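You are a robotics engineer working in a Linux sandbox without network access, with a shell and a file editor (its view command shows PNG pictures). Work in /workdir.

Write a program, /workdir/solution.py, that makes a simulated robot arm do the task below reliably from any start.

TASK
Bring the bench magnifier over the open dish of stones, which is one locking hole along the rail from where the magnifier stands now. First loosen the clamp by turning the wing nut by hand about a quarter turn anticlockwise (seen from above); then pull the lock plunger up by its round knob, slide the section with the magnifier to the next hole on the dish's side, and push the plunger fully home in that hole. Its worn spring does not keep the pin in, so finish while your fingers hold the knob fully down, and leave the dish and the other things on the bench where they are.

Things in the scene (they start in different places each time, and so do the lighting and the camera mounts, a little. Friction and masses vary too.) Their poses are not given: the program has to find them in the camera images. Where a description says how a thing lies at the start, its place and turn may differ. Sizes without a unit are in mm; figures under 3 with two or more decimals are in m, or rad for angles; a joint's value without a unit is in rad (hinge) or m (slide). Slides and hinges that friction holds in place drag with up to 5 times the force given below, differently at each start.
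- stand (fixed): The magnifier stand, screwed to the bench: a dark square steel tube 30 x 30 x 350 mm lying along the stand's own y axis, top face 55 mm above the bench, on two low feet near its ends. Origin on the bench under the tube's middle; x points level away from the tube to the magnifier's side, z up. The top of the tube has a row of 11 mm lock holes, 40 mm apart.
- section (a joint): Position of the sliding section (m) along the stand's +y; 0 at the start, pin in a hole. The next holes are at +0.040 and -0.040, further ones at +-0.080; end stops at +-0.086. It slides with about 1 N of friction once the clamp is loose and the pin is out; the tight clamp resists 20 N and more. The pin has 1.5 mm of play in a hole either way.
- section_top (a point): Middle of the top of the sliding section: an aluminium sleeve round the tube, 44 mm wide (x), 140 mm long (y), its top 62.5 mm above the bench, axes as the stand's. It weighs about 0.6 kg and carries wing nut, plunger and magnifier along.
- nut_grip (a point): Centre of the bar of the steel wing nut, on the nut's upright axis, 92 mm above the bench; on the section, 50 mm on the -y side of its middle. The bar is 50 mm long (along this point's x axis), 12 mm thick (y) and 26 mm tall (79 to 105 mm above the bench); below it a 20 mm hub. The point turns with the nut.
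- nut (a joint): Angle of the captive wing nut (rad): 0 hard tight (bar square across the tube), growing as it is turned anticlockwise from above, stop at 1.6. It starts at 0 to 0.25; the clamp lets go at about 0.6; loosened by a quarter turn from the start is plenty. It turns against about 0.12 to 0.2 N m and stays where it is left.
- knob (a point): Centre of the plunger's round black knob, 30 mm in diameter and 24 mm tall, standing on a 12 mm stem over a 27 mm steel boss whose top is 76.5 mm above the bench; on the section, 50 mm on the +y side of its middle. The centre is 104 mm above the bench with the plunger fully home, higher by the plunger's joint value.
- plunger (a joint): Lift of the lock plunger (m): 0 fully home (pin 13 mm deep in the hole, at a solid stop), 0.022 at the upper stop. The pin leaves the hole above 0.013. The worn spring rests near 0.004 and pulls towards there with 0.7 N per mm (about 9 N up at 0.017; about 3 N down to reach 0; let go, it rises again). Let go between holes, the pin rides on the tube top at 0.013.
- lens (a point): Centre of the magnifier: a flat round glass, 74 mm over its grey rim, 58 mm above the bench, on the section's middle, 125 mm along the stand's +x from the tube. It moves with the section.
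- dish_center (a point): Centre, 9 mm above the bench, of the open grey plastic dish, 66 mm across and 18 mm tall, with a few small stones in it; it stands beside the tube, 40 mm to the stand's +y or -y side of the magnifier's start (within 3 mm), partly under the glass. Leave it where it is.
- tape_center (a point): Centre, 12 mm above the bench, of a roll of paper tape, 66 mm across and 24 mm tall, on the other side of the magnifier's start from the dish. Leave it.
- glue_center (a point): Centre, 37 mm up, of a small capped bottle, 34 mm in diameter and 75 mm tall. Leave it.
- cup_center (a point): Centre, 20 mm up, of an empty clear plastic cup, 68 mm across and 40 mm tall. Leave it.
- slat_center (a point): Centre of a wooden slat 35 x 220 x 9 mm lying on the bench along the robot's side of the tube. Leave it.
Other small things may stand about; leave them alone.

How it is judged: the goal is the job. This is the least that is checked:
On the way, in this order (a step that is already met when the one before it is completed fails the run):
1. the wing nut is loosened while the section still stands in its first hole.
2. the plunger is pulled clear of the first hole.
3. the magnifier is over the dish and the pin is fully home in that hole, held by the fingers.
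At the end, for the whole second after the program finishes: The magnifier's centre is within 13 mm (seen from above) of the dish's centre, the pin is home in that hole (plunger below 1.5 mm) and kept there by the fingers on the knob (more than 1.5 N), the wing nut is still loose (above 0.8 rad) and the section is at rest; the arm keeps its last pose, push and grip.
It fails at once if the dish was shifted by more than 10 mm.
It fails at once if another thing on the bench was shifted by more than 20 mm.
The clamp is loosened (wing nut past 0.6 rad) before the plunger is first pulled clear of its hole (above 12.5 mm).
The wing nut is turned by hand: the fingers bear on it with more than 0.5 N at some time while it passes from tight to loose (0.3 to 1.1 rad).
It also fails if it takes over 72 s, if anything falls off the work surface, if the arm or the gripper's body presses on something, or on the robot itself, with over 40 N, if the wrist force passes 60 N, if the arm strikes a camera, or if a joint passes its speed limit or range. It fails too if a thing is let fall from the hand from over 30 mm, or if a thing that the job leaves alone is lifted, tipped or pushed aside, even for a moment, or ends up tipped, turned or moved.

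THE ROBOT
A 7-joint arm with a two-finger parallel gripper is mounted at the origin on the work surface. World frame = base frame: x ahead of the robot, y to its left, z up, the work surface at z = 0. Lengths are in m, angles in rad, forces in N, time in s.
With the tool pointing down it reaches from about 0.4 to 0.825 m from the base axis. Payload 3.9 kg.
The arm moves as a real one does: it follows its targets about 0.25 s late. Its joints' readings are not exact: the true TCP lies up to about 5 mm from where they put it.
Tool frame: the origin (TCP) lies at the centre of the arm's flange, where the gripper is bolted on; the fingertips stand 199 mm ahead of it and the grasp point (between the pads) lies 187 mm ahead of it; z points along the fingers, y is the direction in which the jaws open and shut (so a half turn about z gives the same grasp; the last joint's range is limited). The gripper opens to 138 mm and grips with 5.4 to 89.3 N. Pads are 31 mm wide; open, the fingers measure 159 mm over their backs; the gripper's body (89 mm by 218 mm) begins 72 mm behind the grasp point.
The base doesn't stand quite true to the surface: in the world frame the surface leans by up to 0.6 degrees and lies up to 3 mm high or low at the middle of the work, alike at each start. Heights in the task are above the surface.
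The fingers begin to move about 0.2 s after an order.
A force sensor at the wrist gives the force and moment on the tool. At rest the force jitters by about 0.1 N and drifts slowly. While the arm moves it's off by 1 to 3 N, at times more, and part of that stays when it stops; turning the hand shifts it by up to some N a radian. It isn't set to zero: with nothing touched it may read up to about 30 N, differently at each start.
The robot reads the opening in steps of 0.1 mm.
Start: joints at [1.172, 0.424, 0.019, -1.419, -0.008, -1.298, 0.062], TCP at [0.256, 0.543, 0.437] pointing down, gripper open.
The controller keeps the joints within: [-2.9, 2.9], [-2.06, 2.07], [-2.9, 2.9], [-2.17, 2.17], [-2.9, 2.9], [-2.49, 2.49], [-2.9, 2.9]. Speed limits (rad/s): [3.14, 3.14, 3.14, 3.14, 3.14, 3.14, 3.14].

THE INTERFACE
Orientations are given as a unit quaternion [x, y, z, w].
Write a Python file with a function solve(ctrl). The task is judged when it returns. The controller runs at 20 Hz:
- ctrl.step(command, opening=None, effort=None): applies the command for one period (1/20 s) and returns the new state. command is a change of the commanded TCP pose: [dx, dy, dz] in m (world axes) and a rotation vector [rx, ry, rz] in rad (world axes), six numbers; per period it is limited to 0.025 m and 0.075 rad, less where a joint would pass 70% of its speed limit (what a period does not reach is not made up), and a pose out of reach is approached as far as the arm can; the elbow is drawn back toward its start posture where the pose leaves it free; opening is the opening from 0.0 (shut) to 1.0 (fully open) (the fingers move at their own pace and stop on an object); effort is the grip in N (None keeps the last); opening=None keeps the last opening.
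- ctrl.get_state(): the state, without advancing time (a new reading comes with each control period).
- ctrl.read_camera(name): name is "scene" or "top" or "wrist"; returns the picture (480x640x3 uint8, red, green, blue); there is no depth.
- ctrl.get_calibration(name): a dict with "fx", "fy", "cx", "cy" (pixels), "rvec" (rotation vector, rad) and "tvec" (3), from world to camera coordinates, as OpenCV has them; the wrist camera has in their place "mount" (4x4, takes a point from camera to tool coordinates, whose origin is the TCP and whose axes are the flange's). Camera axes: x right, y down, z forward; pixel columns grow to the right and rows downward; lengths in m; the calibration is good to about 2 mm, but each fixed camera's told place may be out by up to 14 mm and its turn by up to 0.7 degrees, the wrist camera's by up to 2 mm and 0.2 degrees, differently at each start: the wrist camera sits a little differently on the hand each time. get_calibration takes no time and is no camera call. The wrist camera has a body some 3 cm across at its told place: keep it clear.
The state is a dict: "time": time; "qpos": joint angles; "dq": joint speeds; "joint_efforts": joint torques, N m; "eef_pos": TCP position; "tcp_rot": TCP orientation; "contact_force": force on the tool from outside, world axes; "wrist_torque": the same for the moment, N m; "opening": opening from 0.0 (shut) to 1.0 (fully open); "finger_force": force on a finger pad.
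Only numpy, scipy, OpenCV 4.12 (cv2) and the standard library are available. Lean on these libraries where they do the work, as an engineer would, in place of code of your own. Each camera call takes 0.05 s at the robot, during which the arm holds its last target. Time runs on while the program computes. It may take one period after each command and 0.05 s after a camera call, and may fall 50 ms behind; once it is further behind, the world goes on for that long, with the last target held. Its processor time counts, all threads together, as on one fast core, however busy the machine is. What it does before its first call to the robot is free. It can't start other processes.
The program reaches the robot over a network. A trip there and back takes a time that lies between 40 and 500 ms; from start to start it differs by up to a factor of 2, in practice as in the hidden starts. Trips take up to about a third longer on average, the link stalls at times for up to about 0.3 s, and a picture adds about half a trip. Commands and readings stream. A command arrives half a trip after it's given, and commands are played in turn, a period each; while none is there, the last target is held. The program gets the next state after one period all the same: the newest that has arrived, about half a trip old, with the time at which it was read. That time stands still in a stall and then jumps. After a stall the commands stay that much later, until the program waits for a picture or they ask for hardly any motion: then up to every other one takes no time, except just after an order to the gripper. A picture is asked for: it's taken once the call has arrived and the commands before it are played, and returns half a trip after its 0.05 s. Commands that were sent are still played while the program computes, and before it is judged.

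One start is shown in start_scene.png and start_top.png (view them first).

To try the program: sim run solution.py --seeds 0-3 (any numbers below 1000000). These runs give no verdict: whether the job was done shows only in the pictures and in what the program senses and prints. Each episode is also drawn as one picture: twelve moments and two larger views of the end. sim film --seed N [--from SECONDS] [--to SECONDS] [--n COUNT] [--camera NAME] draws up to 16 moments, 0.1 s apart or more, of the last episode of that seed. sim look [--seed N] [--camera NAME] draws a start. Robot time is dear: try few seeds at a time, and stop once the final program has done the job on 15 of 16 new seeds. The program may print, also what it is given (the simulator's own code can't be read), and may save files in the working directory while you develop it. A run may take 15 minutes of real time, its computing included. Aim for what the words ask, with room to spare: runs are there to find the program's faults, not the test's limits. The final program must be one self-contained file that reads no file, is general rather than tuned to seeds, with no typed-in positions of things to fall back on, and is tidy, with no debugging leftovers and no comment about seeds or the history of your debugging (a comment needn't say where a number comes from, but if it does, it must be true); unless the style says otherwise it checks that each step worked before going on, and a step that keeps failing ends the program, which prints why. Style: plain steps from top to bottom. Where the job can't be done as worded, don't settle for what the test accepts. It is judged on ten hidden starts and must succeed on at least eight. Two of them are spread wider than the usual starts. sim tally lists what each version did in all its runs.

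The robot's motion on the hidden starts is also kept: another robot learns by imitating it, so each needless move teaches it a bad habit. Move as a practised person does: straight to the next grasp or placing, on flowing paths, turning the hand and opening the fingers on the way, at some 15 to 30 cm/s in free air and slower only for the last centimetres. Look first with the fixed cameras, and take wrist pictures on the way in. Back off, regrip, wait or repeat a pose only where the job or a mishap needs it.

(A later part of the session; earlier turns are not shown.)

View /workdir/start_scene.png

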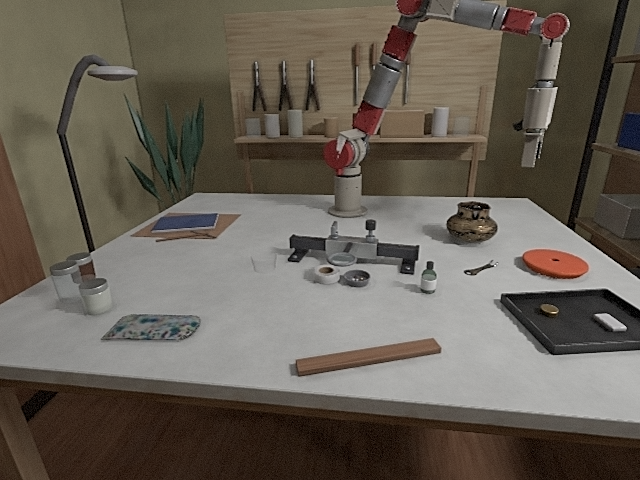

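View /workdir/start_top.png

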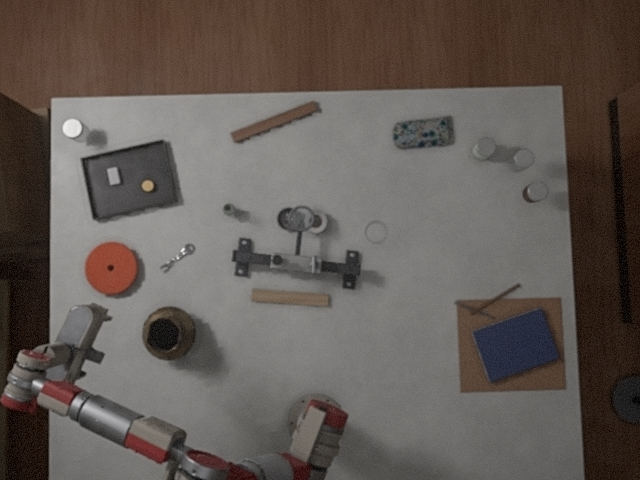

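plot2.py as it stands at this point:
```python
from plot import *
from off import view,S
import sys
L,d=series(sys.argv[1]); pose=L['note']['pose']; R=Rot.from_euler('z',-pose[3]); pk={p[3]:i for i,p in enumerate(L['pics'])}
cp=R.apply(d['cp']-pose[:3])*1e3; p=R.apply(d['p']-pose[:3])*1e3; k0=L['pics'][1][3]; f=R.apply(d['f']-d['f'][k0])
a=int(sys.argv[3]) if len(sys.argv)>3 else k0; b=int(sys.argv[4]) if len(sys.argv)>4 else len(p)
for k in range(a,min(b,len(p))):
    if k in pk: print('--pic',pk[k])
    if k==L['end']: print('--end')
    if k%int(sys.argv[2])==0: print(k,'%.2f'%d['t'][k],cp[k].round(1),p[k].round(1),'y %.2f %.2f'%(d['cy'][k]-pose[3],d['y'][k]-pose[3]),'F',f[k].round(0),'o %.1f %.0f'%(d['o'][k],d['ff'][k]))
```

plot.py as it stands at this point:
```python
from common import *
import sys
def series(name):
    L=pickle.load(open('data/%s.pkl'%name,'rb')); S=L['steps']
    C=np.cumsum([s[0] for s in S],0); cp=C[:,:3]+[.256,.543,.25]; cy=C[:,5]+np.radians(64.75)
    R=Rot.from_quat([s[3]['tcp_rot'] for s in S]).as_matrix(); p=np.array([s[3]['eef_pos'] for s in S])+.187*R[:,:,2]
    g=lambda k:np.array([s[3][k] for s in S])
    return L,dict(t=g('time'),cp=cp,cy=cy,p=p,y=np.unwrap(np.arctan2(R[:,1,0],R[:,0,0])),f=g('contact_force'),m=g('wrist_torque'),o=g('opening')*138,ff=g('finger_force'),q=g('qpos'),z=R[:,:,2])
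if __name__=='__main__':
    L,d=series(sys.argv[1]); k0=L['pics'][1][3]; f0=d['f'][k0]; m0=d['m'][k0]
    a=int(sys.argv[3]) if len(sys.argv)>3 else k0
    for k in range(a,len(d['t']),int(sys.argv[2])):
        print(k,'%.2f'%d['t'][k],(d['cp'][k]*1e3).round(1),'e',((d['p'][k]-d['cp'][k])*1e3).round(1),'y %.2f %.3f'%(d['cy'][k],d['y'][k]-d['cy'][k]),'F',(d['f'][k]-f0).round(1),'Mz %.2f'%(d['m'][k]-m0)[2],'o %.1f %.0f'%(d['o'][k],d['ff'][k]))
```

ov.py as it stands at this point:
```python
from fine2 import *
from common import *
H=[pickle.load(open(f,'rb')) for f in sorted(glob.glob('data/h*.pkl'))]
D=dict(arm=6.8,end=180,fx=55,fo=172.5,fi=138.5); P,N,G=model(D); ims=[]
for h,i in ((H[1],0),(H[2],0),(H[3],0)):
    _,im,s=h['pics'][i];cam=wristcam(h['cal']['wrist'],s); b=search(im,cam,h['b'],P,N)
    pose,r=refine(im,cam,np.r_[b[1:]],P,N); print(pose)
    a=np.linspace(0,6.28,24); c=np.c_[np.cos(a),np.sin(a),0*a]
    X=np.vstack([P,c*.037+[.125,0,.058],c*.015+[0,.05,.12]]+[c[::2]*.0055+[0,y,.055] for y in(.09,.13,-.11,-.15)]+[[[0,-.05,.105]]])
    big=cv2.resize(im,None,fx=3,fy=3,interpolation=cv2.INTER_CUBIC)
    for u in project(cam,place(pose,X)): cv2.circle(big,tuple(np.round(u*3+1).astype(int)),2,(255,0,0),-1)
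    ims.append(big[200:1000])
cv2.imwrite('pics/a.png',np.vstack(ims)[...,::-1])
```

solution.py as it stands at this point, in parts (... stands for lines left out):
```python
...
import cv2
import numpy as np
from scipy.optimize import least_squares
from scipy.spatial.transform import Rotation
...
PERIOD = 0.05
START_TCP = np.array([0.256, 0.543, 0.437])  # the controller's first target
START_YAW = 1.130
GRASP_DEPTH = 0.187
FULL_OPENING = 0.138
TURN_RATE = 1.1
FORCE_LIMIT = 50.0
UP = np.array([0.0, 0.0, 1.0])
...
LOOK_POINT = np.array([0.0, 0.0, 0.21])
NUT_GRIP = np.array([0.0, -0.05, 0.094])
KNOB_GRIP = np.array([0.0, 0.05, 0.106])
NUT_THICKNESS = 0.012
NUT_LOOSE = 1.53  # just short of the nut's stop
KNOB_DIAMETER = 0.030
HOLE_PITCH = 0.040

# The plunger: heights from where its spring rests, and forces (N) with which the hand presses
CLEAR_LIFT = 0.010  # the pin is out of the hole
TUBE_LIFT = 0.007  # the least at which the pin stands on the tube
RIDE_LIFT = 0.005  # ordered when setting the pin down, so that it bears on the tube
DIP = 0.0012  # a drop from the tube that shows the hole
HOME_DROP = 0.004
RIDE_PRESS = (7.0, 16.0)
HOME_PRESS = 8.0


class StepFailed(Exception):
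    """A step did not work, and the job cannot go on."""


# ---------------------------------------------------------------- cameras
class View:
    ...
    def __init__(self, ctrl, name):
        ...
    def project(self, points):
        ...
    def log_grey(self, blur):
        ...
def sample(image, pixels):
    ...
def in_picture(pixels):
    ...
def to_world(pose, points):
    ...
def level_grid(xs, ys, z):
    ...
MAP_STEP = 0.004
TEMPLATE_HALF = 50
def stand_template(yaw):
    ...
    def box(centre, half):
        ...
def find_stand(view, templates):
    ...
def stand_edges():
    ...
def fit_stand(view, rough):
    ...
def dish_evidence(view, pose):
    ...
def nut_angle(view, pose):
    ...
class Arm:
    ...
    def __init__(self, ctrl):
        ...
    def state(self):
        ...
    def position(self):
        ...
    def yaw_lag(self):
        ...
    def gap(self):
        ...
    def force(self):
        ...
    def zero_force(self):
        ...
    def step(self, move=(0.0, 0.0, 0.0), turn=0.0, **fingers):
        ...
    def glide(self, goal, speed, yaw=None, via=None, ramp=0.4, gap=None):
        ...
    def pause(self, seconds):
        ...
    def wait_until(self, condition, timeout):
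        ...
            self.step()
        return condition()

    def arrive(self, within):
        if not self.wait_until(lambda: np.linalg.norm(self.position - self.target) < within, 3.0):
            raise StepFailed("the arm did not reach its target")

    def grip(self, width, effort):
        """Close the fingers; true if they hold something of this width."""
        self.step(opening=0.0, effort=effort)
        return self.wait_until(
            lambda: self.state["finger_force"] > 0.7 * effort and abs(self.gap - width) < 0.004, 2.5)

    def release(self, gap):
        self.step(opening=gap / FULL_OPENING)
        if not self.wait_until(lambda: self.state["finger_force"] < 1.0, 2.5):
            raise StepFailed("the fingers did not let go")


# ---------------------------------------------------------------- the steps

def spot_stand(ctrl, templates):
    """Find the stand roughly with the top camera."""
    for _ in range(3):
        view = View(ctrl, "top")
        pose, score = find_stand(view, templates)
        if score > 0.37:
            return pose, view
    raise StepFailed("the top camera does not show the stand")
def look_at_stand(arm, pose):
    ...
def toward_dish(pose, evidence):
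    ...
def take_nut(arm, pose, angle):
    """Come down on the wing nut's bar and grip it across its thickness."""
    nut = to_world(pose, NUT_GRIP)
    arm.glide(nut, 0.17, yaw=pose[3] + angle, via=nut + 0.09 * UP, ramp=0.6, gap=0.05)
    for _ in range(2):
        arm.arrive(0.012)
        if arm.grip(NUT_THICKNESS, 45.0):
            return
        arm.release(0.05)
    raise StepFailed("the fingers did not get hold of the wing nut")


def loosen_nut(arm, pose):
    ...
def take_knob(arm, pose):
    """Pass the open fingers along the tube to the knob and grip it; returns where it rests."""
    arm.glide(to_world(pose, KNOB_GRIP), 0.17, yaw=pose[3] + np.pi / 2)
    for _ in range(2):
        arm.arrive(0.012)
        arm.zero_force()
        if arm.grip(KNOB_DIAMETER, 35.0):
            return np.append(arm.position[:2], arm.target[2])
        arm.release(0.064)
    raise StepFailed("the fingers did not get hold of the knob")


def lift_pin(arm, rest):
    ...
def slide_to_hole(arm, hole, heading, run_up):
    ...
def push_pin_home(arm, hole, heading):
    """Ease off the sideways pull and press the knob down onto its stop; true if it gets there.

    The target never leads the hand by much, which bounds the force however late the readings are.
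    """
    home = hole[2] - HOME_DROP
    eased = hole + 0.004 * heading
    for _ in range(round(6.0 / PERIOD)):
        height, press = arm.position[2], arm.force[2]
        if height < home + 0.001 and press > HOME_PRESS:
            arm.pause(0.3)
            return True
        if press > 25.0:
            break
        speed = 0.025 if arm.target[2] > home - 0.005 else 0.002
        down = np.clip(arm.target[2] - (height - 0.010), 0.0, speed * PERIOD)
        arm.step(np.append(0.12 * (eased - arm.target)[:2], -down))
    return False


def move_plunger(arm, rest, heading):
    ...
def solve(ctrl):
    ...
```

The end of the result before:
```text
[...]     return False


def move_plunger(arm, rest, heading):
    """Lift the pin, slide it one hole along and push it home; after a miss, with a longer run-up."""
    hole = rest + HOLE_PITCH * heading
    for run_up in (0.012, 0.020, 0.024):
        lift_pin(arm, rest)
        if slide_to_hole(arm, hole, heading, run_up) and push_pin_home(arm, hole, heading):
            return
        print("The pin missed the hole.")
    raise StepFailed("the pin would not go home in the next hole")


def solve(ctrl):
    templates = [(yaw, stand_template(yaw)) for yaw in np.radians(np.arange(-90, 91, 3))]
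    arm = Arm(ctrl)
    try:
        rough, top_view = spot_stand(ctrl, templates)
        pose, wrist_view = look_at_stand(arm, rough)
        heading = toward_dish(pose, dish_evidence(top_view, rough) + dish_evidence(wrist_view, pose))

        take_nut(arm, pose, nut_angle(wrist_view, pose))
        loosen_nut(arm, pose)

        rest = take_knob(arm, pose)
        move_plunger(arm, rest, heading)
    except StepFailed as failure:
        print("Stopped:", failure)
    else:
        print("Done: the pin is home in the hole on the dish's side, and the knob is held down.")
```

```bash
cd /workdir; sim run solution.py --seeds 200-203 | tee f1.txt; if [ $(grep -c Done f1.txt) = 4 ]; then sim run solution.py --seeds 204-207 | tee f2.txt; fi
```

```text
seed 200: ran (15.82 s, 0.2 s of it while the program computed)
  peaks (forces smoothed over 0.04 s; joint_speed as a share of its limit): {'wrist_N': 24.83, 'joint_speed': 0.31}
  printed:
    Done: the pin is home in the hole on the dish's side, and the knob is held down.
seed 201: ran (17.04 s, 0.28 s of it while the program computed)
  peaks (forces smoothed over 0.04 s; joint_speed as a share of its limit): {'wrist_N': 37.0, 'joint_speed': 0.36}
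  printed:
    Done: the pin is home in the hole on the dish's side, and the knob is held down.
seed 202: ran (16.32 s, 0.28 s of it while the program computed)
  peaks (forces smoothed over 0.04 s; joint_speed as a share of its limit): {'wrist_N': 21.22, 'joint_speed': 0.31}
  printed:
    Done: the pin is home in the hole on the dish's side, and the knob is held down.
seed 203: ran (17.31 s, 0.18 s of it while the program computed)
  peaks (forces smoothed over 0.04 s; joint_speed as a share of its limit): {'wrist_N': 23.74, 'joint_speed': 0.4}
  printed:
    Done: the pin is home in the hole on the dish's side, and the knob is held down.
seed 200 drawn, picture: /workdir/pics/film_34_200.png
seed 201 drawn, picture: /workdir/pics/film_34_201.png
seed 202 drawn, picture: /workdir/pics/film_34_202.png
seed 203 drawn, picture: /workdir/pics/film_34_203.png
4 run
seed 204: ran (34.87 s, 0.27 s of it while the program computed)
  peaks (forces smoothed over 0.04 s; joint_speed as a share of its limit): {'wrist_N': 31.68, 'joint_speed': 0.31}
  printed:
    The pin missed the hole.
    The pin missed the hole.
    The pin missed the hole.
    Stopped: the pin would not go home in the next hole
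seed 205: ran (18.03 s, 0.2 s of it while the program computed)
  peaks (forces smoothed over 0.04 s; joint_speed as a share of its limit): {'wrist_N': 30.98, 'joint_speed': 0.33}
  printed:
    Done: the pin is home in the hole on the dish's side, and the knob is held down.
seed 206: ran (17.47 s, 0.42 s of it while the program computed)
  peaks (forces smoothed over 0.04 s; joint_speed as a share of its limit): {'wrist_N': 21.26, 'joint_speed': 0.31}
  printed:
    Done: the pin is home in the hole on the dish's side, and the knob is held down.
seed 207: ran (16.27 s, 0.21 s of it while the program computed)
  peaks (forces smoothed over 0.04 s; joint_speed as a share of its limit): {'wrist_N': 25.77, 'joint_speed': 0.38}
  printed:
    Done: the pin is home in the hole on the dish's side, and the knob is held down.
seed 204 drawn, picture: /workdir/pics/film_38_204.png
seed 205 drawn, picture: /workdir/pics/film_38_205.png
seed 206 drawn, picture: /workdir/pics/film_38_206.png
seed 207 drawn, picture: /workdir/pics/film_38_207.png
4 run
```

```bash
cd /workdir; (cat solution.py logwrap.py; echo 'WALLS=False') > dev.py; sim run dev.py --seeds 204 > out.txt; cat out.txt; python3 summ.py out.txt; python3 plot2.py $(grep -o 'log r[0-9]*' out.txt | cut -c5-) 4 130 480
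```

View /workdir/pics/film_38_204.png

```text
seed 204: ran (40.34 s, 0.12 s of it while the program computed)
  peaks (forces smoothed over 0.04 s; joint_speed as a share of its limit): {'wrist_N': 31.19, 'joint_speed': 0.31}
  printed:
    The pin missed the hole.
    The pin missed the hole.
    The pin missed the hole.
    Stopped: the pin would not go home in the next hole
    log r18454428
seed 204 drawn, picture: /workdir/pics/film_39_204.png
1 run
seed 204 FAIL T37.2 peak 31.19 pics 2 r0.58 yaw-az 2 sc 0.72 0.69 off 21 ev 0.7 1.0 | nut 0.22->1.51 F17 | knob [-0.2 -0.8  1.8] lift 16.7 land 27 ride F28 | end dy 41.9 dz -4.5 -4.5 Fz 23..24 drift 0.02 miss 3 q4 -1.70 q7 -1.51
132 7.47 [ -0. -50.  94.] [  0.2 -51.1  93.8] y 1.34 0.86 F [-1.  1. 16.] o 11.9 45
136 7.62 [ -0. -50.  94.] [  0.3 -51.1  93.8] y 1.51 1.04 F [-2. -0. 16.] o 11.9 45
140 7.84 [ -0. -50.  94.] [  0.4 -51.2  93.8] y 1.53 1.27 F [-0. -0. 16.] o 11.9 45
144 7.99 [ -0. -50.  94.] [  0.4 -51.2  93.8] y 1.53 1.41 F [-0. -1. 15.] o 11.9 45
148 8.26 [ -0. -50.  94.] [  0.5 -51.2  93.8] y 1.53 1.50 F [-0. -1. 16.] o 11.9 45
152 8.45 [ -0. -50.  94.] [  0.5 -51.2  93.8] y 1.53 1.51 F [ 0. -1. 15.] o 11.9 45
156 8.66 [ -0.  -46.4  94.4] [ -1.1 -49.8  91.2] y 1.53 1.53 F [ 0. -0. -4.] o 55.9 0
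160 8.86 [ -0.  -20.8  97.5] [ -2.3 -49.7  92.8] y 1.54 1.53 F [ 0. -0.  2.] o 63.8 0
164 9.04 [ -0.   12.5 101.5] [ -2.6 -48.7  92.6] y 1.56 1.53 F [ 1. -1. -1.] o 64.0 0
168 9.26 [ -0.   42.3 105.1] [ -1.8 -40.3  94.2] y 1.57 1.52 F [ 1. -4. -1.] o 64.0 0
172 9.46 [ -0.  50. 106.] [-0.9  2.5 98.6] y 1.57 1.55 F [ 0.  2. -2.] o 64.0 0
176 9.67 [ -0.  50. 106.] [  1.3  38.2 103.8] y 1.57 1.58 F [ 0. -0. -0.] o 64.0 0
180 9.82 [ -0.  50. 106.] [  0.4  47.5 105.4] y 1.57 1.58 F [ 1. -0.  0.] o 64.0 0
184 10.07 [ -0.  50. 106.] [  0.1  48.8 106.5] y 1.57 1.57 F [ 0. -1. -1.] o 64.0 0
188 10.27 [ -0.  50. 106.] [  0.2  49.1 107.2] y 1.57 1.57 F [ 0. -1. -0.] o 43.0 0
192 10.32 [ -0.  50. 106.] [  0.1  49.2 107.3] y 1.57 1.57 F [ 7.  0. -2.] o 30.0 8
196 10.67 [ -0.   49.9 108.4] [ -0.2  49.2 108.2] y 1.57 1.57 F [ 1. -1. -1.] o 29.6 35
200 10.83 [ -0.2  49.5 117.3] [ -0.2  49.2 108.1] y 1.57 1.57 F [ 1. -1. -1.] o 29.6 35
204 11.06 [ -0.2  49.2 123.8] [ -0.2  49.2 107.3] y 1.57 1.57 F [ 0. -1. -1.] o 29.6 35
208 11.25 [ -0.2  49.2 124. ] [ -0.2  49.2 109.2] y 1.57 1.57 F [ 0. -1. -3.] o 29.6 35
212 11.45 [ -0.2  49.2 124. ] [ -0.2  49.2 114.6] y 1.57 1.57 F [ 1. -1. -7.] o 29.6 35
216 11.65 [ -0.2  50.7 124. ] [ -0.2  49.1 120.4] y 1.57 1.57 F [  2.  -0. -10.] o 29.6 35
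220 11.85 [ -0.2  59.6 123.1] [ -0.2  49.1 122.7] y 1.57 1.57 F [  3.  -0. -12.] o 29.6 35
224 12.07 [ -0.2  68.4 120.1] [ -0.2  49.1 123.7] y 1.57 1.57 F [  3.  -1. -12.] o 29.6 35
228 12.26 [ -0.2  75.4 114. ] [ -0.2  49.1 124.1] y 1.57 1.57 F [  3.  -1. -12.] o 29.6 35
232 12.47 [ -0.2  77.8 110.7] [ -0.3  59.8 124.5] y 1.57 1.57 F [  4.  -1. -12.] o 29.6 35
236 12.67 [ -0.2  80.2 109.6] [ -0.4  69.9 122.5] y 1.57 1.57 F [  1.  -1. -11.] o 29.6 35
240 12.87 [ -0.2  82.6 108.6] [ -0.4  75.5 116.8] y 1.57 1.57 F [-3. -2. -7.] o 29.6 35
244 13.07 [ -0.2  85.  108. ] [ -0.4  76.6 115. ] y 1.57 1.57 F [-7. -2.  5.] o 29.6 35
248 13.23 [ -0.2  87.4 108. ] [ -0.4  76.6 114.9] y 1.57 1.57 F [-8. -2.  9.] o 29.6 35
252 13.43 [ -0.2  89.8 108. ] [ -0.4  76.6 114.8] y 1.57 1.57 F [-8. -2. 12.] o 29.6 35
256 13.66 [ -0.2  92.2 108. ] [ -0.4  76.7 114.7] y 1.57 1.57 F [-8. -3. 14.] o 29.6 35
260 13.86 [ -0.2  94.6 108. ] [ -0.4  76.8 114.7] y 1.57 1.57 F [-8. -3. 15.] o 29.6 35
264 14.03 [ -0.2  97.  108. ] [ -0.4  77.  114.6] y 1.57 1.57 F [-7. -5. 16.] o 29.6 35
268 14.25 [ -0.2  99.4 108. ] [ -0.4  77.3 114.6] y 1.57 1.57 F [-6. -8. 17.] o 29.6 35
272 14.47 [ -0.2 101.8 108. ] [ -0.4  77.6 114.6] y 1.57 1.57 F [ -5. -10.  18.] o 29.6 35
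276 14.67 [ -0.2 104.2 108.2] [ -0.5  81.  114.5] y 1.57 1.57 F [-6. -9.  8.] o 29.6 35
280 14.87 [ -0.2 102.6 105.7] [ -0.6  91.9 109.9] y 1.57 1.57 F [-1. -5. -0.] o 29.6 35
284 15.04 [ -0.2  98.8 100.7] [ -0.6  91.7 109. ] y 1.57 1.57 F [-0. -7. -1.] o 29.6 35
288 15.23 [-0.2 96.6 98.9] [ -0.6  92.  108.8] y 1.57 1.57 F [ -2. -11.   3.] o 29.6 35
292 15.47 [-0.2 95.2 97.8] [ -0.5  92.  106.6] y 1.57 1.57 F [ -5. -11.   4.] o 29.6 35
296 15.65 [-0.2 94.4 96.3] [ -0.5  91.8 104.3] y 1.57 1.57 F [ -8. -10.   6.] o 29.6 35
300 15.82 [-0.2 93.9 95.9] [ -0.5  91.7 103.5] y 1.57 1.57 F [-10.  -8.   9.] o 29.6 35
304 16.07 [-0.2 93.6 95.5] [ -0.5  91.5 103.3] y 1.57 1.57 F [-12.  -7.  17.] o 29.6 35
308 16.27 [-0.2 93.4 95.1] [ -0.4  91.5 103.3] y 1.57 1.57 F [-13.  -6.  20.] o 29.6 35
312 16.45 [-0.2 93.3 94.7] [ -0.4  91.4 103.3] y 1.57 1.57 F [-13.  -5.  23.] o 29.6 35
316 16.65 [-0.2 93.3 94.3] [ -0.4  91.3 103.2] y 1.57 1.57 F [-15.  -4.  25.] o 29.6 35
320 16.87 [-0.3 93.1 96.9] [ -0.4  91.3 103.2] y 1.57 1.57 F [-15.  -4.  27.] o 29.6 35
324 17.07 [ -0.3  92.4 106.6] [ -0.4  91.2 103.2] y 1.57 1.57 F [-15.  -3.  28.] o 29.6 35
328 17.27 [ -0.4  91.8 116.5] [ -0.4  91.2 103.2] y 1.57 1.57 F [-15.  -3.  28.] o 29.6 35
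332 17.47 [ -0.4  91.3 123.8] [ -0.6  91.2 103.6] y 1.57 1.57 F [-2. -3.  1.] o 29.6 35
336 17.64 [ -0.4  91.3 124. ] [ -0.6  91.2 110.7] y 1.57 1.57 F [ 1. -4. -4.] o 29.6 35
340 17.87 [ -0.4  91.  124. ] [ -0.6 100.  118.7] y 1.57 1.57 F [ 1.  1. -9.] o 29.6 35
344 17.91 [ -0.4  82.9 123.6] [ -0.7 101.4 119.5] y 1.57 1.57 F [ 2. -3. -9.] o 29.6 35
348 18.24 [ -0.3  73.5 121.6] [ -0.6  96.1 123.2] y 1.57 1.57 F [  3.   1. -11.] o 29.6 35
352 18.45 [ -0.2  68.1 114.5] [ -0.6  90.8 123.8] y 1.57 1.57 F [  2.   2. -12.] o 29.6 35
356 18.66 [ -0.2  69.8 110.7] [ -0.5  81.7 124. ] y 1.57 1.57 F [ -0.   1. -12.] o 29.6 35
360 18.82 [ -0.2  72.2 109.6] [ -0.4  73.9 124.1] y 1.57 1.57 F [ -1.   1. -11.] o 29.6 35
364 19.06 [ -0.2  74.6 108.5] [ -0.3  68.6 119.8] y 1.57 1.57 F [-4.  1. -8.] o 29.6 35
368 19.27 [ -0.2  77.  107.6] [ -0.3  68.6 115.1] y 1.57 1.57 F [-6.  1.  0.] o 29.6 35
372 19.42 [ -0.2  79.4 107.4] [ -0.3  68.6 114.9] y 1.57 1.57 F [-8. -0.  6.] o 29.6 35
376 19.67 [ -0.2  81.8 107.4] [ -0.2  68.7 114.7] y 1.57 1.57 F [-10.  -2.  11.] o 29.6 35
380 19.84 [ -0.2  84.2 107.4] [ -0.2  68.7 114.7] y 1.57 1.57 F [-10.  -2.  14.] o 29.6 35
384 20.05 [ -0.2  86.6 107.4] [ -0.2  68.7 114.6] y 1.57 1.57 F [-10.  -2.  16.] o 29.6 35
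388 20.24 [ -0.2  89.  107.4] [ -0.3  68.7 114.6] y 1.57 1.57 F [-10.  -2.  16.] o 29.6 35
392 20.44 [ -0.2  91.4 107.4] [ -0.3  68.8 114.6] y 1.57 1.56 F [-10.  -2.  16.] o 29.6 35
396 20.67 [ -0.2  93.8 107.4] [ -0.3  68.8 114.6] y 1.57 1.56 F [-9. -2. 16.] o 29.6 35
400 20.85 [ -0.2  96.2 107.4] [ -0.3  68.9 114.6] y 1.57 1.56 F [-9. -3. 15.] o 29.6 35
404 21.05 [ -0.2  98.6 107.4] [ -0.3  69.1 114.6] y 1.57 1.56 F [-9. -5. 16.] o 29.6 35
408 21.27 [ -0.2 101.  107.4] [ -0.3  69.4 114.6] y 1.57 1.56 F [-8. -7. 17.] o 29.6 35
412 21.47 [ -0.2 103.4 107.5] [ -0.3  69.6 114.5] y 1.57 1.56 F [-8. -9. 17.] o 29.6 35
416 21.67 [ -0.2 105.8 107.6] [ -0.3  71.2 114.5] y 1.57 1.56 F [-8. -9. 18.] o 29.6 35
420 21.86 [ -0.2 108.2 107.7] [ -0.3  73.3 114.5] y 1.57 1.56 F [-8. -9. 19.] o 29.6 35
424 22.06 [ -0.2 110.6 107.9] [ -0.4  76.5 114.5] y 1.57 1.56 F [-8. -7. 20.] o 29.6 35
428 22.25 [ -0.2 113.  108.2] [ -0.4  79.  114.5] y 1.57 1.56 F [-8. -7. 20.] o 29.6 35
432 22.45 [ -0.2 115.4 108.4] [ -0.4  81.6 114.4] y 1.57 1.56 F [-8. -7. 20.] o 29.6 35
436 22.66 [ -0.2 114.3 107.2] [ -0.5  92.  109.9] y 1.57 1.57 F [-3. -5.  1.] o 29.6 35
440 22.86 [ -0.2 105.8 102.2] [ -0.5  92.2 109.5] y 1.57 1.56 F [ -3. -13.   1.] o 29.6 35
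444 23.07 [ -0.2 100.8  99.5] [ -0.6  92.5 109.5] y 1.57 1.56 F [ -3. -16.   1.] o 29.6 35
448 23.22 [-0.2 97.7 99.4] [ -0.5  92.5 109.2] y 1.57 1.56 F [ -4. -14.   4.] o 29.6 35
452 23.47 [-0.2 95.9 96.7] [ -0.4  91.7 106. ] y 1.57 1.56 F [-9. -6.  4.] o 29.6 35
456 23.67 [-0.2 94.8 96.3] [ -0.4  91.3 104.1] y 1.57 1.56 F [-9. -3.  4.] o 29.6 35
460 23.85 [-0.2 94.1 95.9] [ -0.4  91.2 103.5] y 1.57 1.57 F [-10.  -3.   8.] o 29.6 35
464 24.06 [-0.2 93.8 95.5] [ -0.4  91.2 103.4] y 1.57 1.57 F [-12.  -2.  16.] o 29.6 35
468 24.27 [-0.2 93.5 95.1] [ -0.4  91.1 103.3] y 1.57 1.57 F [-13.  -2.  19.] o 29.6 35
472 24.47 [-0.2 93.4 94.7] [ -0.4  91.1 103.3] y 1.57 1.57 F [-14.  -2.  21.] o 29.6 35
476 24.64 [-0.2 93.3 94.3] [ -0.4  91.1 103.3] y 1.57 1.57 F [-14.  -2.  22.] o 29.6 35
```

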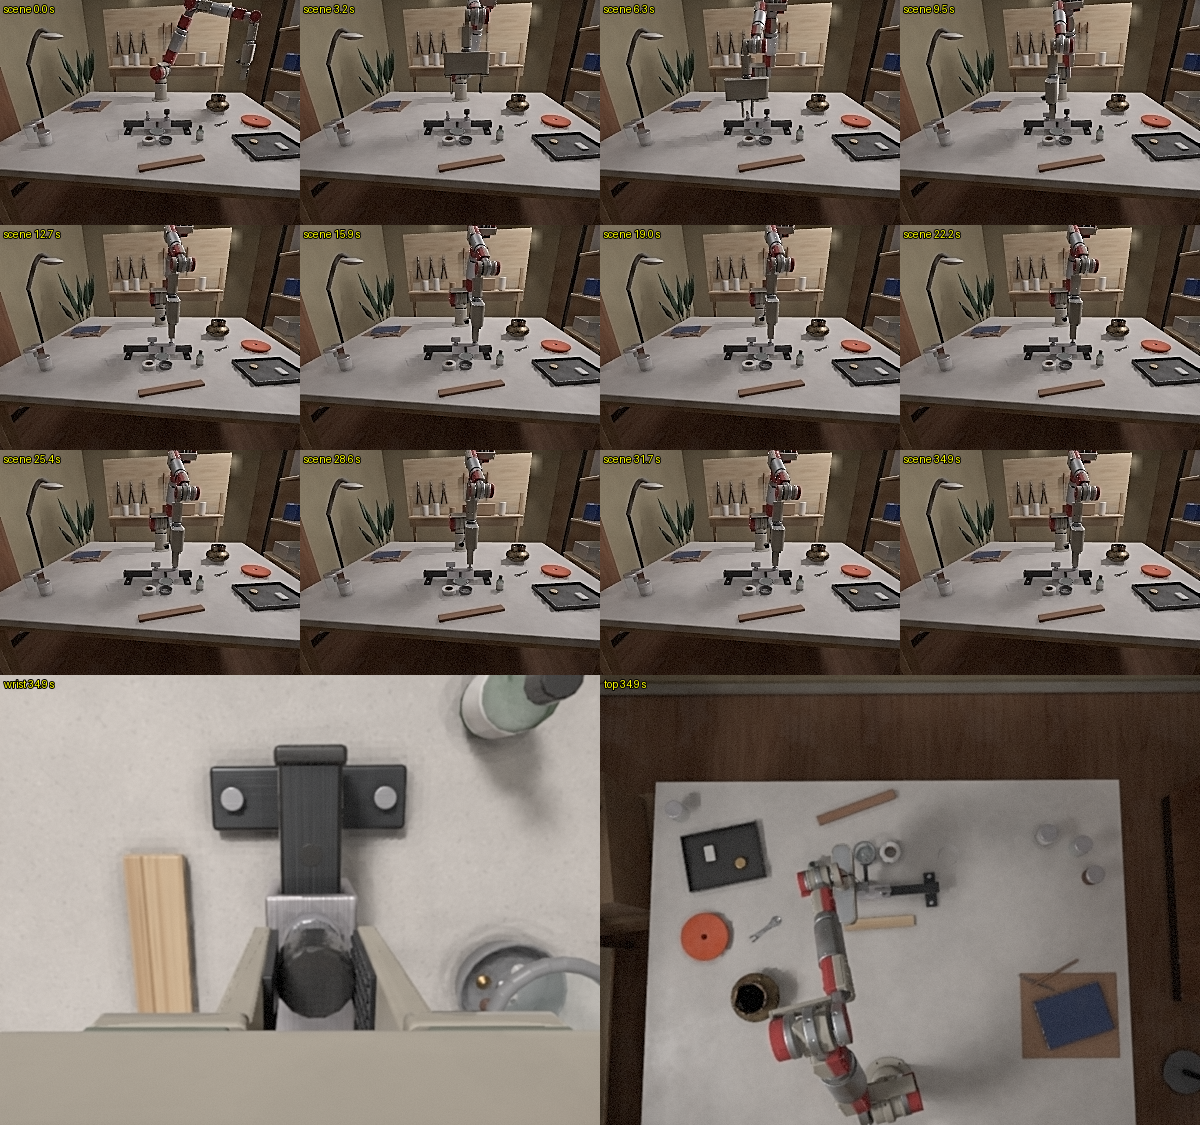

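```bash
cd /workdir; python3 - <<'E'
s=open('solution.py').read()
old=s[s.index('    def grip(self'):s.index('    def release(')]
s=s.replace(old,'''    def grip(self, width, effort):
        """Close the fingers on something of this width.

        Returns the hand's height just before the pads touched it, or None if they hold no such thing.
        """
        self.step(opening=0.0, effort=effort)
        height = self.position[2]
        for _ in range(round(2.5 / PERIOD)):
            squeeze = self.state["finger_force"]
            if squeeze < 1.0:
                height = self.position[2]
            if squeeze > 0.7 * effort and abs(self.gap - width) < 0.004:
                return height
            self.step()
        return None

''')
s=s.replace("if arm.grip(NUT_THICKNESS, 45.0):","if arm.grip(NUT_THICKNESS, 45.0) is not None:")
s=s.replace('''        if arm.grip(KNOB_DIAMETER, 35.0):
            return np.append(arm.position[:2], arm.target[2])
''','''        height = arm.grip(KNOB_DIAMETER, 35.0)
        if height is not None:
            return np.append(arm.position[:2], height)
''')
s=s.replace('''        if height < home + 0.001 and press > HOME_PRESS:
''','''        # The stop's height is only known roughly, so a harder press proves it from a little higher.
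        if (height < home + 0.001 and press > 8.0) or (height < home + 0.002 and press > 15.0):
''').replace("HOME_PRESS = 8.0\n","")
s=s.replace("RIDE_PRESS = (7.0, 16.0)","RIDE_PRESS = (7.0, 16.0)  # least and most while the pin rides on the tube")
s=s.replace("TUBE_LIFT = 0.007  # the least at which the pin stands on the tube","TUBE_LIFT = 0.007  # the pin stands on the tube no lower than about this")
open('solution.py','w').write(s)
E
python3 - <<'E'
from plot import *
import os
for f in sorted(glob.glob('data/r*.pkl'),key=os.path.getmtime)[5:]:
    L,d=series(f[5:-4])
    if 'end' not in L: continue
    kn=np.where((d['ff']>25)&(d['o']>25))[0][0]; k=kn
    while d['ff'][k]>=1: k-=1
    z=(d['p'][:,2]-d['p'][k,2])*1e3; fz=d['f'][:,2]-d['f'][k,2]; top=kn+z[kn:kn+70].argmax(); t=top+np.argmax(fz[top:]>3)
    print(f,'touch %.1f end %.1f'%(z[t],z[-1]))
E
(cat solution.py logwrap.py; echo 'WALLS=False') > dev.py; sim run dev.py --seeds 204 > out.txt; python3 summ.py out.txt
```

```text
data/r17592253.pkl touch 7.9 end -3.9
data/r17592319.pkl touch 7.3 end -4.5
data/r17594698.pkl touch 7.4 end -4.3
data/r17751781.pkl touch 7.3 end -4.6
data/r17753383.pkl touch 7.5 end -4.5
data/r17772668.pkl touch 8.0 end 7.9
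data/r17758106.pkl touch 7.6 end -4.4
data/r17786951.pkl touch 7.9 end -3.8
data/r18139438.pkl touch 7.9 end -3.8
data/r18140482.pkl touch 7.5 end -4.3
data/r18138326.pkl touch 7.6 end -4.3
data/r18136385.pkl touch 7.4 end -4.3
data/r18220185.pkl touch 7.2 end -4.6
data/r18454428.pkl touch 7.8 end -4.0
seed 204 Done T16.2 peak 24.84 pics 2 r0.58 yaw-az 2 sc 0.72 0.69 off 21 ev 0.7 1.0 | nut 0.22->1.51 F16 | knob [-0.2 -0.8  1.6] lift 18.0 land 28 ride F19 | end dy 42.1 dz -4.2 -4.3 Fz 19..23 drift 0.23 miss 0 q4 -1.70 q7 -1.51
```

```bash
cd /workdir; : > final.txt; for r in 300-303 304-307 308-311 312-315; do sim run solution.py --seeds $r > b.txt; cat b.txt >> final.txt; [ $(grep -c Done b.txt) = 4 ] && ! grep -q missed b.txt || break; done; grep -v -e printed -e drawn final.txt | sed 's/(forces.*limit)//'
python3 - <<'E'
import re,cv2,numpy as np
fs=re.findall(r'seed (\d+) drawn, picture: (\S+)',open('final.txt').read()); T=[]
for s,f in fs:
    im=cv2.imread(f); t=np.hstack([cv2.resize(im[675:,:600],(320,240)),cv2.resize(im[780:960,780:1020],(320,240),interpolation=cv2.INTER_CUBIC)]); cv2.putText(t,s,(5,20),0,.7,(0,0,255),2); T.append(t)
while len(T)%3: T.append(T[0]*0)
cv2.imwrite('pics/a.png',np.vstack([np.hstack(T[i:i+3]) for i in range(0,len(T),3)]))
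E
```

View /workdir/pics/a.png

```text
seed 300: ran (17.12 s, 0.2 s of it while the program computed)
  peaks : {'wrist_N': 14.14, 'joint_speed': 0.39}
    Done: the pin is home in the hole on the dish's side, and the knob is held down.
seed 301: ran (16.94 s, 0.23 s of it while the program computed)
  peaks : {'wrist_N': 25.89, 'joint_speed': 0.31}
    Done: the pin is home in the hole on the dish's side, and the knob is held down.
seed 302: ran (16.83 s, 0.22 s of it while the program computed)
  peaks : {'wrist_N': 27.89, 'joint_speed': 0.32}
    Done: the pin is home in the hole on the dish's side, and the knob is held down.
seed 303: ran (25.99 s, 0.19 s of it while the program computed)
  peaks : {'wrist_N': 23.99, 'joint_speed': 0.32}
    The pin missed the hole.
    Done: the pin is home in the hole on the dish's side, and the knob is held down.
4 run
```

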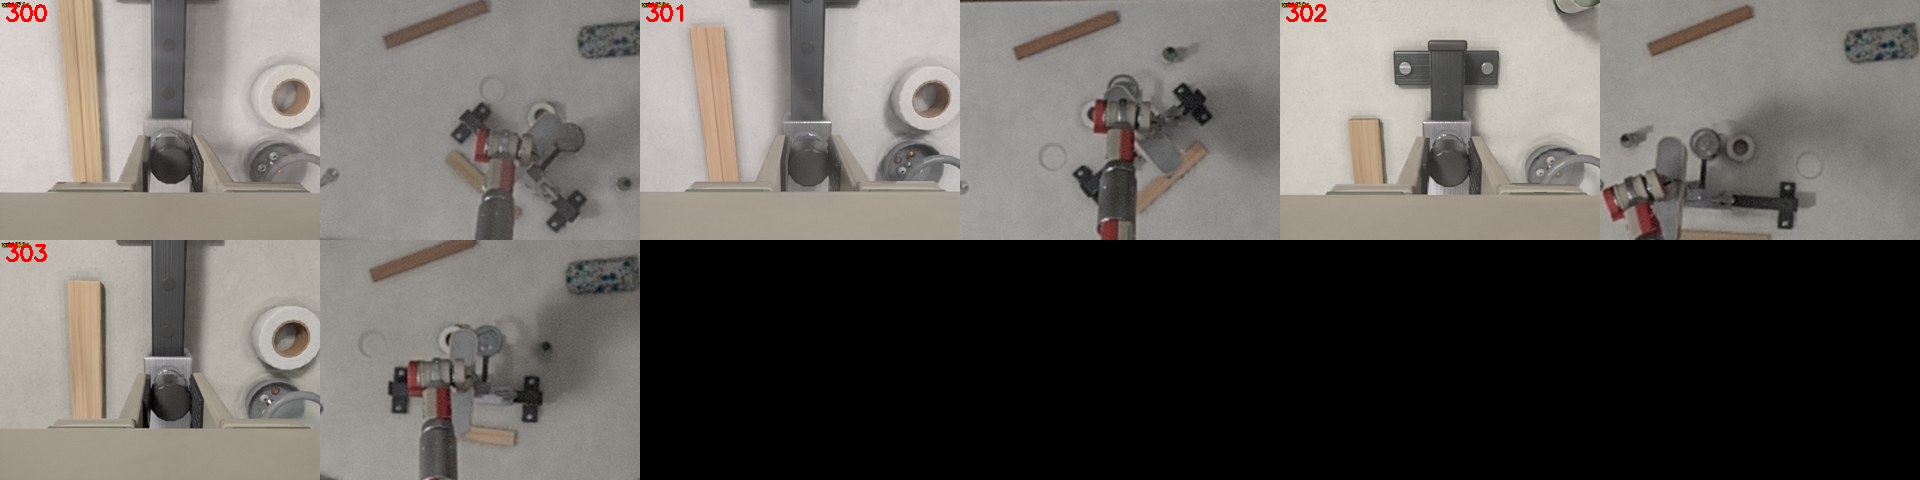

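```bash
cd /workdir; sim run dev.py --seeds 303 > out.txt; python3 summ.py out.txt; python3 plot2.py $(grep -o 'log r[0-9]*' out.txt | cut -c5-) 3 190 400
```

```text
seed 303 Done T24.6 peak 23.73 pics 2 r0.53 yaw-az -4 sc 0.67 0.72 off 14 ev -0.8 -0.7 | nut 0.13->1.52 F19 | knob [-1.  -0.7  1.7] lift 17.8 land 19 ride F21 | end dy -41.6 dz -4.2 -4.3 Fz 10..11 drift 0.02 miss 1 q4 -1.84 q7 -1.47
192 10.26 [ -0.9  49.3 124.4] [ -1.   49.3 108. ] y 1.57 1.57 F [-0.  1. -1.] o 29.6 35
195 10.42 [ -1.   49.3 125.4] [ -1.   49.3 110.1] y 1.57 1.57 F [ 2.  1. -3.] o 29.6 35
198 10.53 [ -1.   49.3 125.4] [ -1.   49.3 114.1] y 1.57 1.57 F [ 2.  1. -5.] o 29.6 35
201 10.70 [ -1.   48.9 125.4] [ -0.9  49.2 120.4] y 1.57 1.57 F [ 2.  1. -9.] o 29.6 35
204 10.87 [ -1.   43.4 125.2] [ -0.9  49.2 123.2] y 1.57 1.57 F [  3.   1. -11.] o 29.6 35
207 11.01 [ -1.   36.5 124. ] [ -1.   49.2 124.4] y 1.57 1.57 F [  3.   2. -12.] o 29.6 35
210 11.16 [ -1.   30.  121.5] [ -0.9  49.1 124.9] y 1.57 1.57 F [  3.   5. -12.] o 29.6 35
213 11.32 [ -1.   24.5 117.3] [ -0.9  45.2 125.1] y 1.57 1.57 F [  2.   5. -13.] o 29.6 35
216 11.46 [ -1.   21.4 112.7] [ -0.9  38.3 125.1] y 1.57 1.57 F [  2.   6. -12.] o 29.6 35
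219 11.61 [ -1.   20.1 111.9] [ -0.9  30.4 124.4] y 1.57 1.57 F [ -2.   4. -12.] o 29.6 35
222 11.75 [ -1.   18.3 111.1] [ -0.8  25.2 122.7] y 1.57 1.57 F [ -2.   5. -10.] o 29.6 35
225 11.90 [ -1.   16.5 110.4] [ -0.9  22.3 120.4] y 1.57 1.57 F [-2.  5. -9.] o 29.6 35
228 12.05 [ -1.   14.7 109.7] [ -0.8  20.3 119.2] y 1.57 1.57 F [-3.  5. -8.] o 29.6 35
231 12.18 [ -1.   12.9 109.1] [ -0.8  18.6 118.4] y 1.57 1.57 F [-3.  5. -7.] o 29.6 35
234 12.36 [ -1.   11.1 108.5] [ -0.8  16.5 117.6] y 1.57 1.57 F [-2.  5. -6.] o 29.6 35
237 12.51 [ -1.    9.3 107.9] [ -0.8  14.7 117. ] y 1.57 1.57 F [-3.  5. -6.] o 29.6 35
240 12.66 [ -1.    7.5 107.3] [ -0.8  12.8 116.4] y 1.57 1.57 F [-3.  5. -6.] o 29.6 35
243 12.82 [ -1.    5.7 106.8] [ -0.8  10.9 115.9] y 1.57 1.57 F [-3.  5. -5.] o 29.6 35
246 12.96 [ -1.    3.9 106.2] [ -0.8   9.2 115.4] y 1.57 1.57 F [-4.  5. -5.] o 29.6 35
249 13.11 [ -1.    2.1 105.7] [ -0.8   7.4 114.9] y 1.57 1.57 F [-4.  5. -5.] o 29.6 35
252 13.27 [ -1.    0.3 105.2] [ -0.8   5.7 114.5] y 1.57 1.57 F [-4.  6. -3.] o 29.6 35
255 13.42 [ -1.   -0.9 104.8] [ -0.8   5.1 114.4] y 1.57 1.57 F [-5.  7. -0.] o 29.6 35
258 13.55 [ -1.   -0.9 104.5] [ -0.8   4.9 114.3] y 1.57 1.57 F [-5.  9.  2.] o 29.6 35
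261 13.71 [ -1.   -0.9 104.4] [ -0.8   4.7 114.1] y 1.57 1.57 F [-6. 11.  4.] o 29.6 35
264 13.85 [ -1.   -0.9 104.4] [ -0.8   4.6 114. ] y 1.57 1.57 F [-6. 11.  5.] o 29.6 35
267 14.01 [ -1.   -0.9 104.4] [ -0.8   4.5 114. ] y 1.57 1.57 F [-7. 12.  6.] o 29.6 35
270 14.14 [ -1.   -0.9 104.4] [ -0.8   4.4 113.9] y 1.57 1.57 F [-7. 13.  7.] o 29.6 35
273 14.31 [ -1.   -0.9 104.4] [ -0.8   4.4 113.9] y 1.57 1.57 F [-7. 13.  7.] o 29.6 35
276 14.46 [ -1.   -0.9 104.4] [ -0.8   4.3 113.9] y 1.57 1.57 F [-7. 14.  8.] o 29.6 35
279 14.62 [ -1.   -0.9 104.4] [ -0.8   4.3 113.9] y 1.57 1.57 F [-7. 14.  8.] o 29.6 35
282 14.76 [ -1.   -0.9 104.4] [ -0.8   4.3 113.8] y 1.57 1.57 F [-6. 14.  8.] o 29.6 35
285 14.92 [ -1.   -0.9 104.4] [ -0.8   4.3 113.8] y 1.57 1.57 F [-6. 14.  8.] o 29.6 35
288 15.06 [ -1.   -0.9 104.4] [ -0.8   4.3 113.8] y 1.57 1.57 F [-6. 14.  8.] o 29.6 35
291 15.21 [ -1.   -0.9 104.4] [ -0.8   4.3 113.8] y 1.57 1.57 F [-6. 14.  9.] o 29.6 35
294 15.36 [ -1.   -0.9 104.4] [ -0.8   4.3 113.8] y 1.57 1.57 F [-6. 14.  9.] o 29.6 35
297 15.51 [ -1.   -0.9 104.4] [ -0.8   4.3 113.8] y 1.57 1.57 F [-6. 14.  9.] o 29.6 35
300 15.67 [ -1.   -0.9 104.4] [ -0.8   4.3 113.8] y 1.57 1.57 F [-6. 14.  9.] o 29.6 35
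303 15.79 [ -1.   -0.9 104.4] [ -0.8   4.2 113.8] y 1.57 1.57 F [-6. 14.  9.] o 29.6 35
306 15.96 [ -1.   -0.9 104.4] [ -0.8   4.2 113.8] y 1.57 1.57 F [-6. 14.  9.] o 29.6 35
309 16.10 [ -1.   -0.9 104.4] [ -0.8   4.2 113.8] y 1.57 1.57 F [-6. 14.  9.] o 29.6 35
312 16.25 [ -1.   -0.9 104.4] [ -0.8   4.2 113.8] y 1.57 1.57 F [-6. 14.  9.] o 29.6 35
315 16.38 [ -1.   -0.9 104.4] [ -0.8   4.2 113.8] y 1.57 1.57 F [-6. 14.  9.] o 29.6 35
318 16.53 [ -1.   -0.9 104.4] [ -0.8   4.2 113.8] y 1.57 1.57 F [-5. 14.  9.] o 29.6 35
321 16.70 [ -1.   -0.9 104.4] [ -0.8   4.3 113.8] y 1.57 1.57 F [-5. 14. 10.] o 29.6 35
324 16.86 [ -1.   -0.9 104.4] [ -0.8   4.2 113.8] y 1.57 1.57 F [-5. 14. 10.] o 29.6 35
327 17.02 [ -1.   -0.9 104.4] [ -0.8   4.2 113.8] y 1.57 1.57 F [-5. 14. 10.] o 29.6 35
330 17.15 [ -1.   -0.9 104.4] [ -0.8   4.2 113.7] y 1.57 1.57 F [-5. 14. 10.] o 29.6 35
333 17.31 [ -1.   -0.9 104.4] [ -0.8   4.2 113.7] y 1.57 1.57 F [-5. 14. 10.] o 29.6 35
336 17.46 [ -1.   -0.9 104.4] [ -0.8   4.2 113.7] y 1.57 1.57 F [-5. 14. 10.] o 29.6 35
339 17.62 [ -1.   -0.7 105.4] [ -0.8   4.2 113.7] y 1.57 1.57 F [-5. 14. 10.] o 29.6 35
342 17.76 [ -0.9   0.8 111.4] [ -0.8   4.2 113.7] y 1.57 1.57 F [-5. 14. 10.] o 29.6 35
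345 17.92 [ -0.9   2.5 118.4] [ -0.8   4.2 113.7] y 1.57 1.57 F [-5. 13.  9.] o 29.6 35
348 18.06 [ -0.8   4.  124.5] [ -0.9   4.3 113.8] y 1.57 1.57 F [-1. 12.  4.] o 29.6 35
351 18.21 [ -0.8   4.2 125.4] [ -0.9   2.4 115.5] y 1.57 1.57 F [ 3.  4. -6.] o 29.6 35
354 18.32 [ -0.8   4.6 125.4] [ -0.9   1.4 119.1] y 1.57 1.57 F [ 2.  3. -8.] o 29.6 35
357 18.51 [ -0.9  10.3 125.3] [ -0.9   1.4 123.1] y 1.57 1.57 F [  3.   2. -11.] o 29.6 35
360 18.60 [ -0.9  17.5 124.6] [ -0.9   1.4 124. ] y 1.57 1.57 F [  3.   0. -12.] o 29.6 35
363 18.81 [ -0.9  24.5 122.9] [ -0.9   1.4 124.9] y 1.57 1.57 F [  3.   0. -13.] o 29.6 35
366 18.96 [ -1.   29.9 118.3] [ -0.9   3.1 125.3] y 1.57 1.57 F [  3.  -3. -13.] o 29.6 35
369 19.10 [ -1.   29.4 112.7] [ -0.9   8.9 125.5] y 1.57 1.57 F [  3.  -3. -13.] o 29.6 35
372 19.26 [ -1.   28.1 111.9] [ -0.9  18.2 125.5] y 1.57 1.57 F [  2.  -3. -11.] o 29.6 35
375 19.42 [ -1.   26.3 111.1] [ -0.9  27.5 124.3] y 1.57 1.57 F [  3.  -3. -10.] o 29.6 35
378 19.56 [ -1.   24.5 110.3] [ -0.8  30.  120. ] y 1.57 1.57 F [-3. -2. -8.] o 29.6 35
381 19.71 [ -1.   22.7 109.7] [ -0.8  30.  117. ] y 1.57 1.57 F [-4. -2. -7.] o 29.6 35
384 19.85 [ -1.   20.9 109.1] [ -0.8  30.  115.8] y 1.57 1.57 F [-4. -2. -5.] o 29.6 35
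387 19.99 [ -1.   19.1 108.7] [ -0.8  29.9 115.5] y 1.57 1.57 F [-5. -0. -1.] o 29.6 35
390 20.16 [ -1.   17.3 108.4] [ -0.8  29.9 115.3] y 1.57 1.57 F [-6. -0.  2.] o 29.6 35
393 20.30 [ -1.   15.5 108.2] [ -0.8  29.9 115.2] y 1.57 1.57 F [-6. -0.  4.] o 29.6 35
396 20.46 [ -1.   13.7 108.1] [ -0.8  29.9 115.2] y 1.57 1.57 F [-6. -0.  6.] o 29.6 35
399 20.60 [ -1.   11.9 108.1] [ -0.8  29.9 115.1] y 1.57 1.57 F [-7.  0.  8.] o 29.6 35
```

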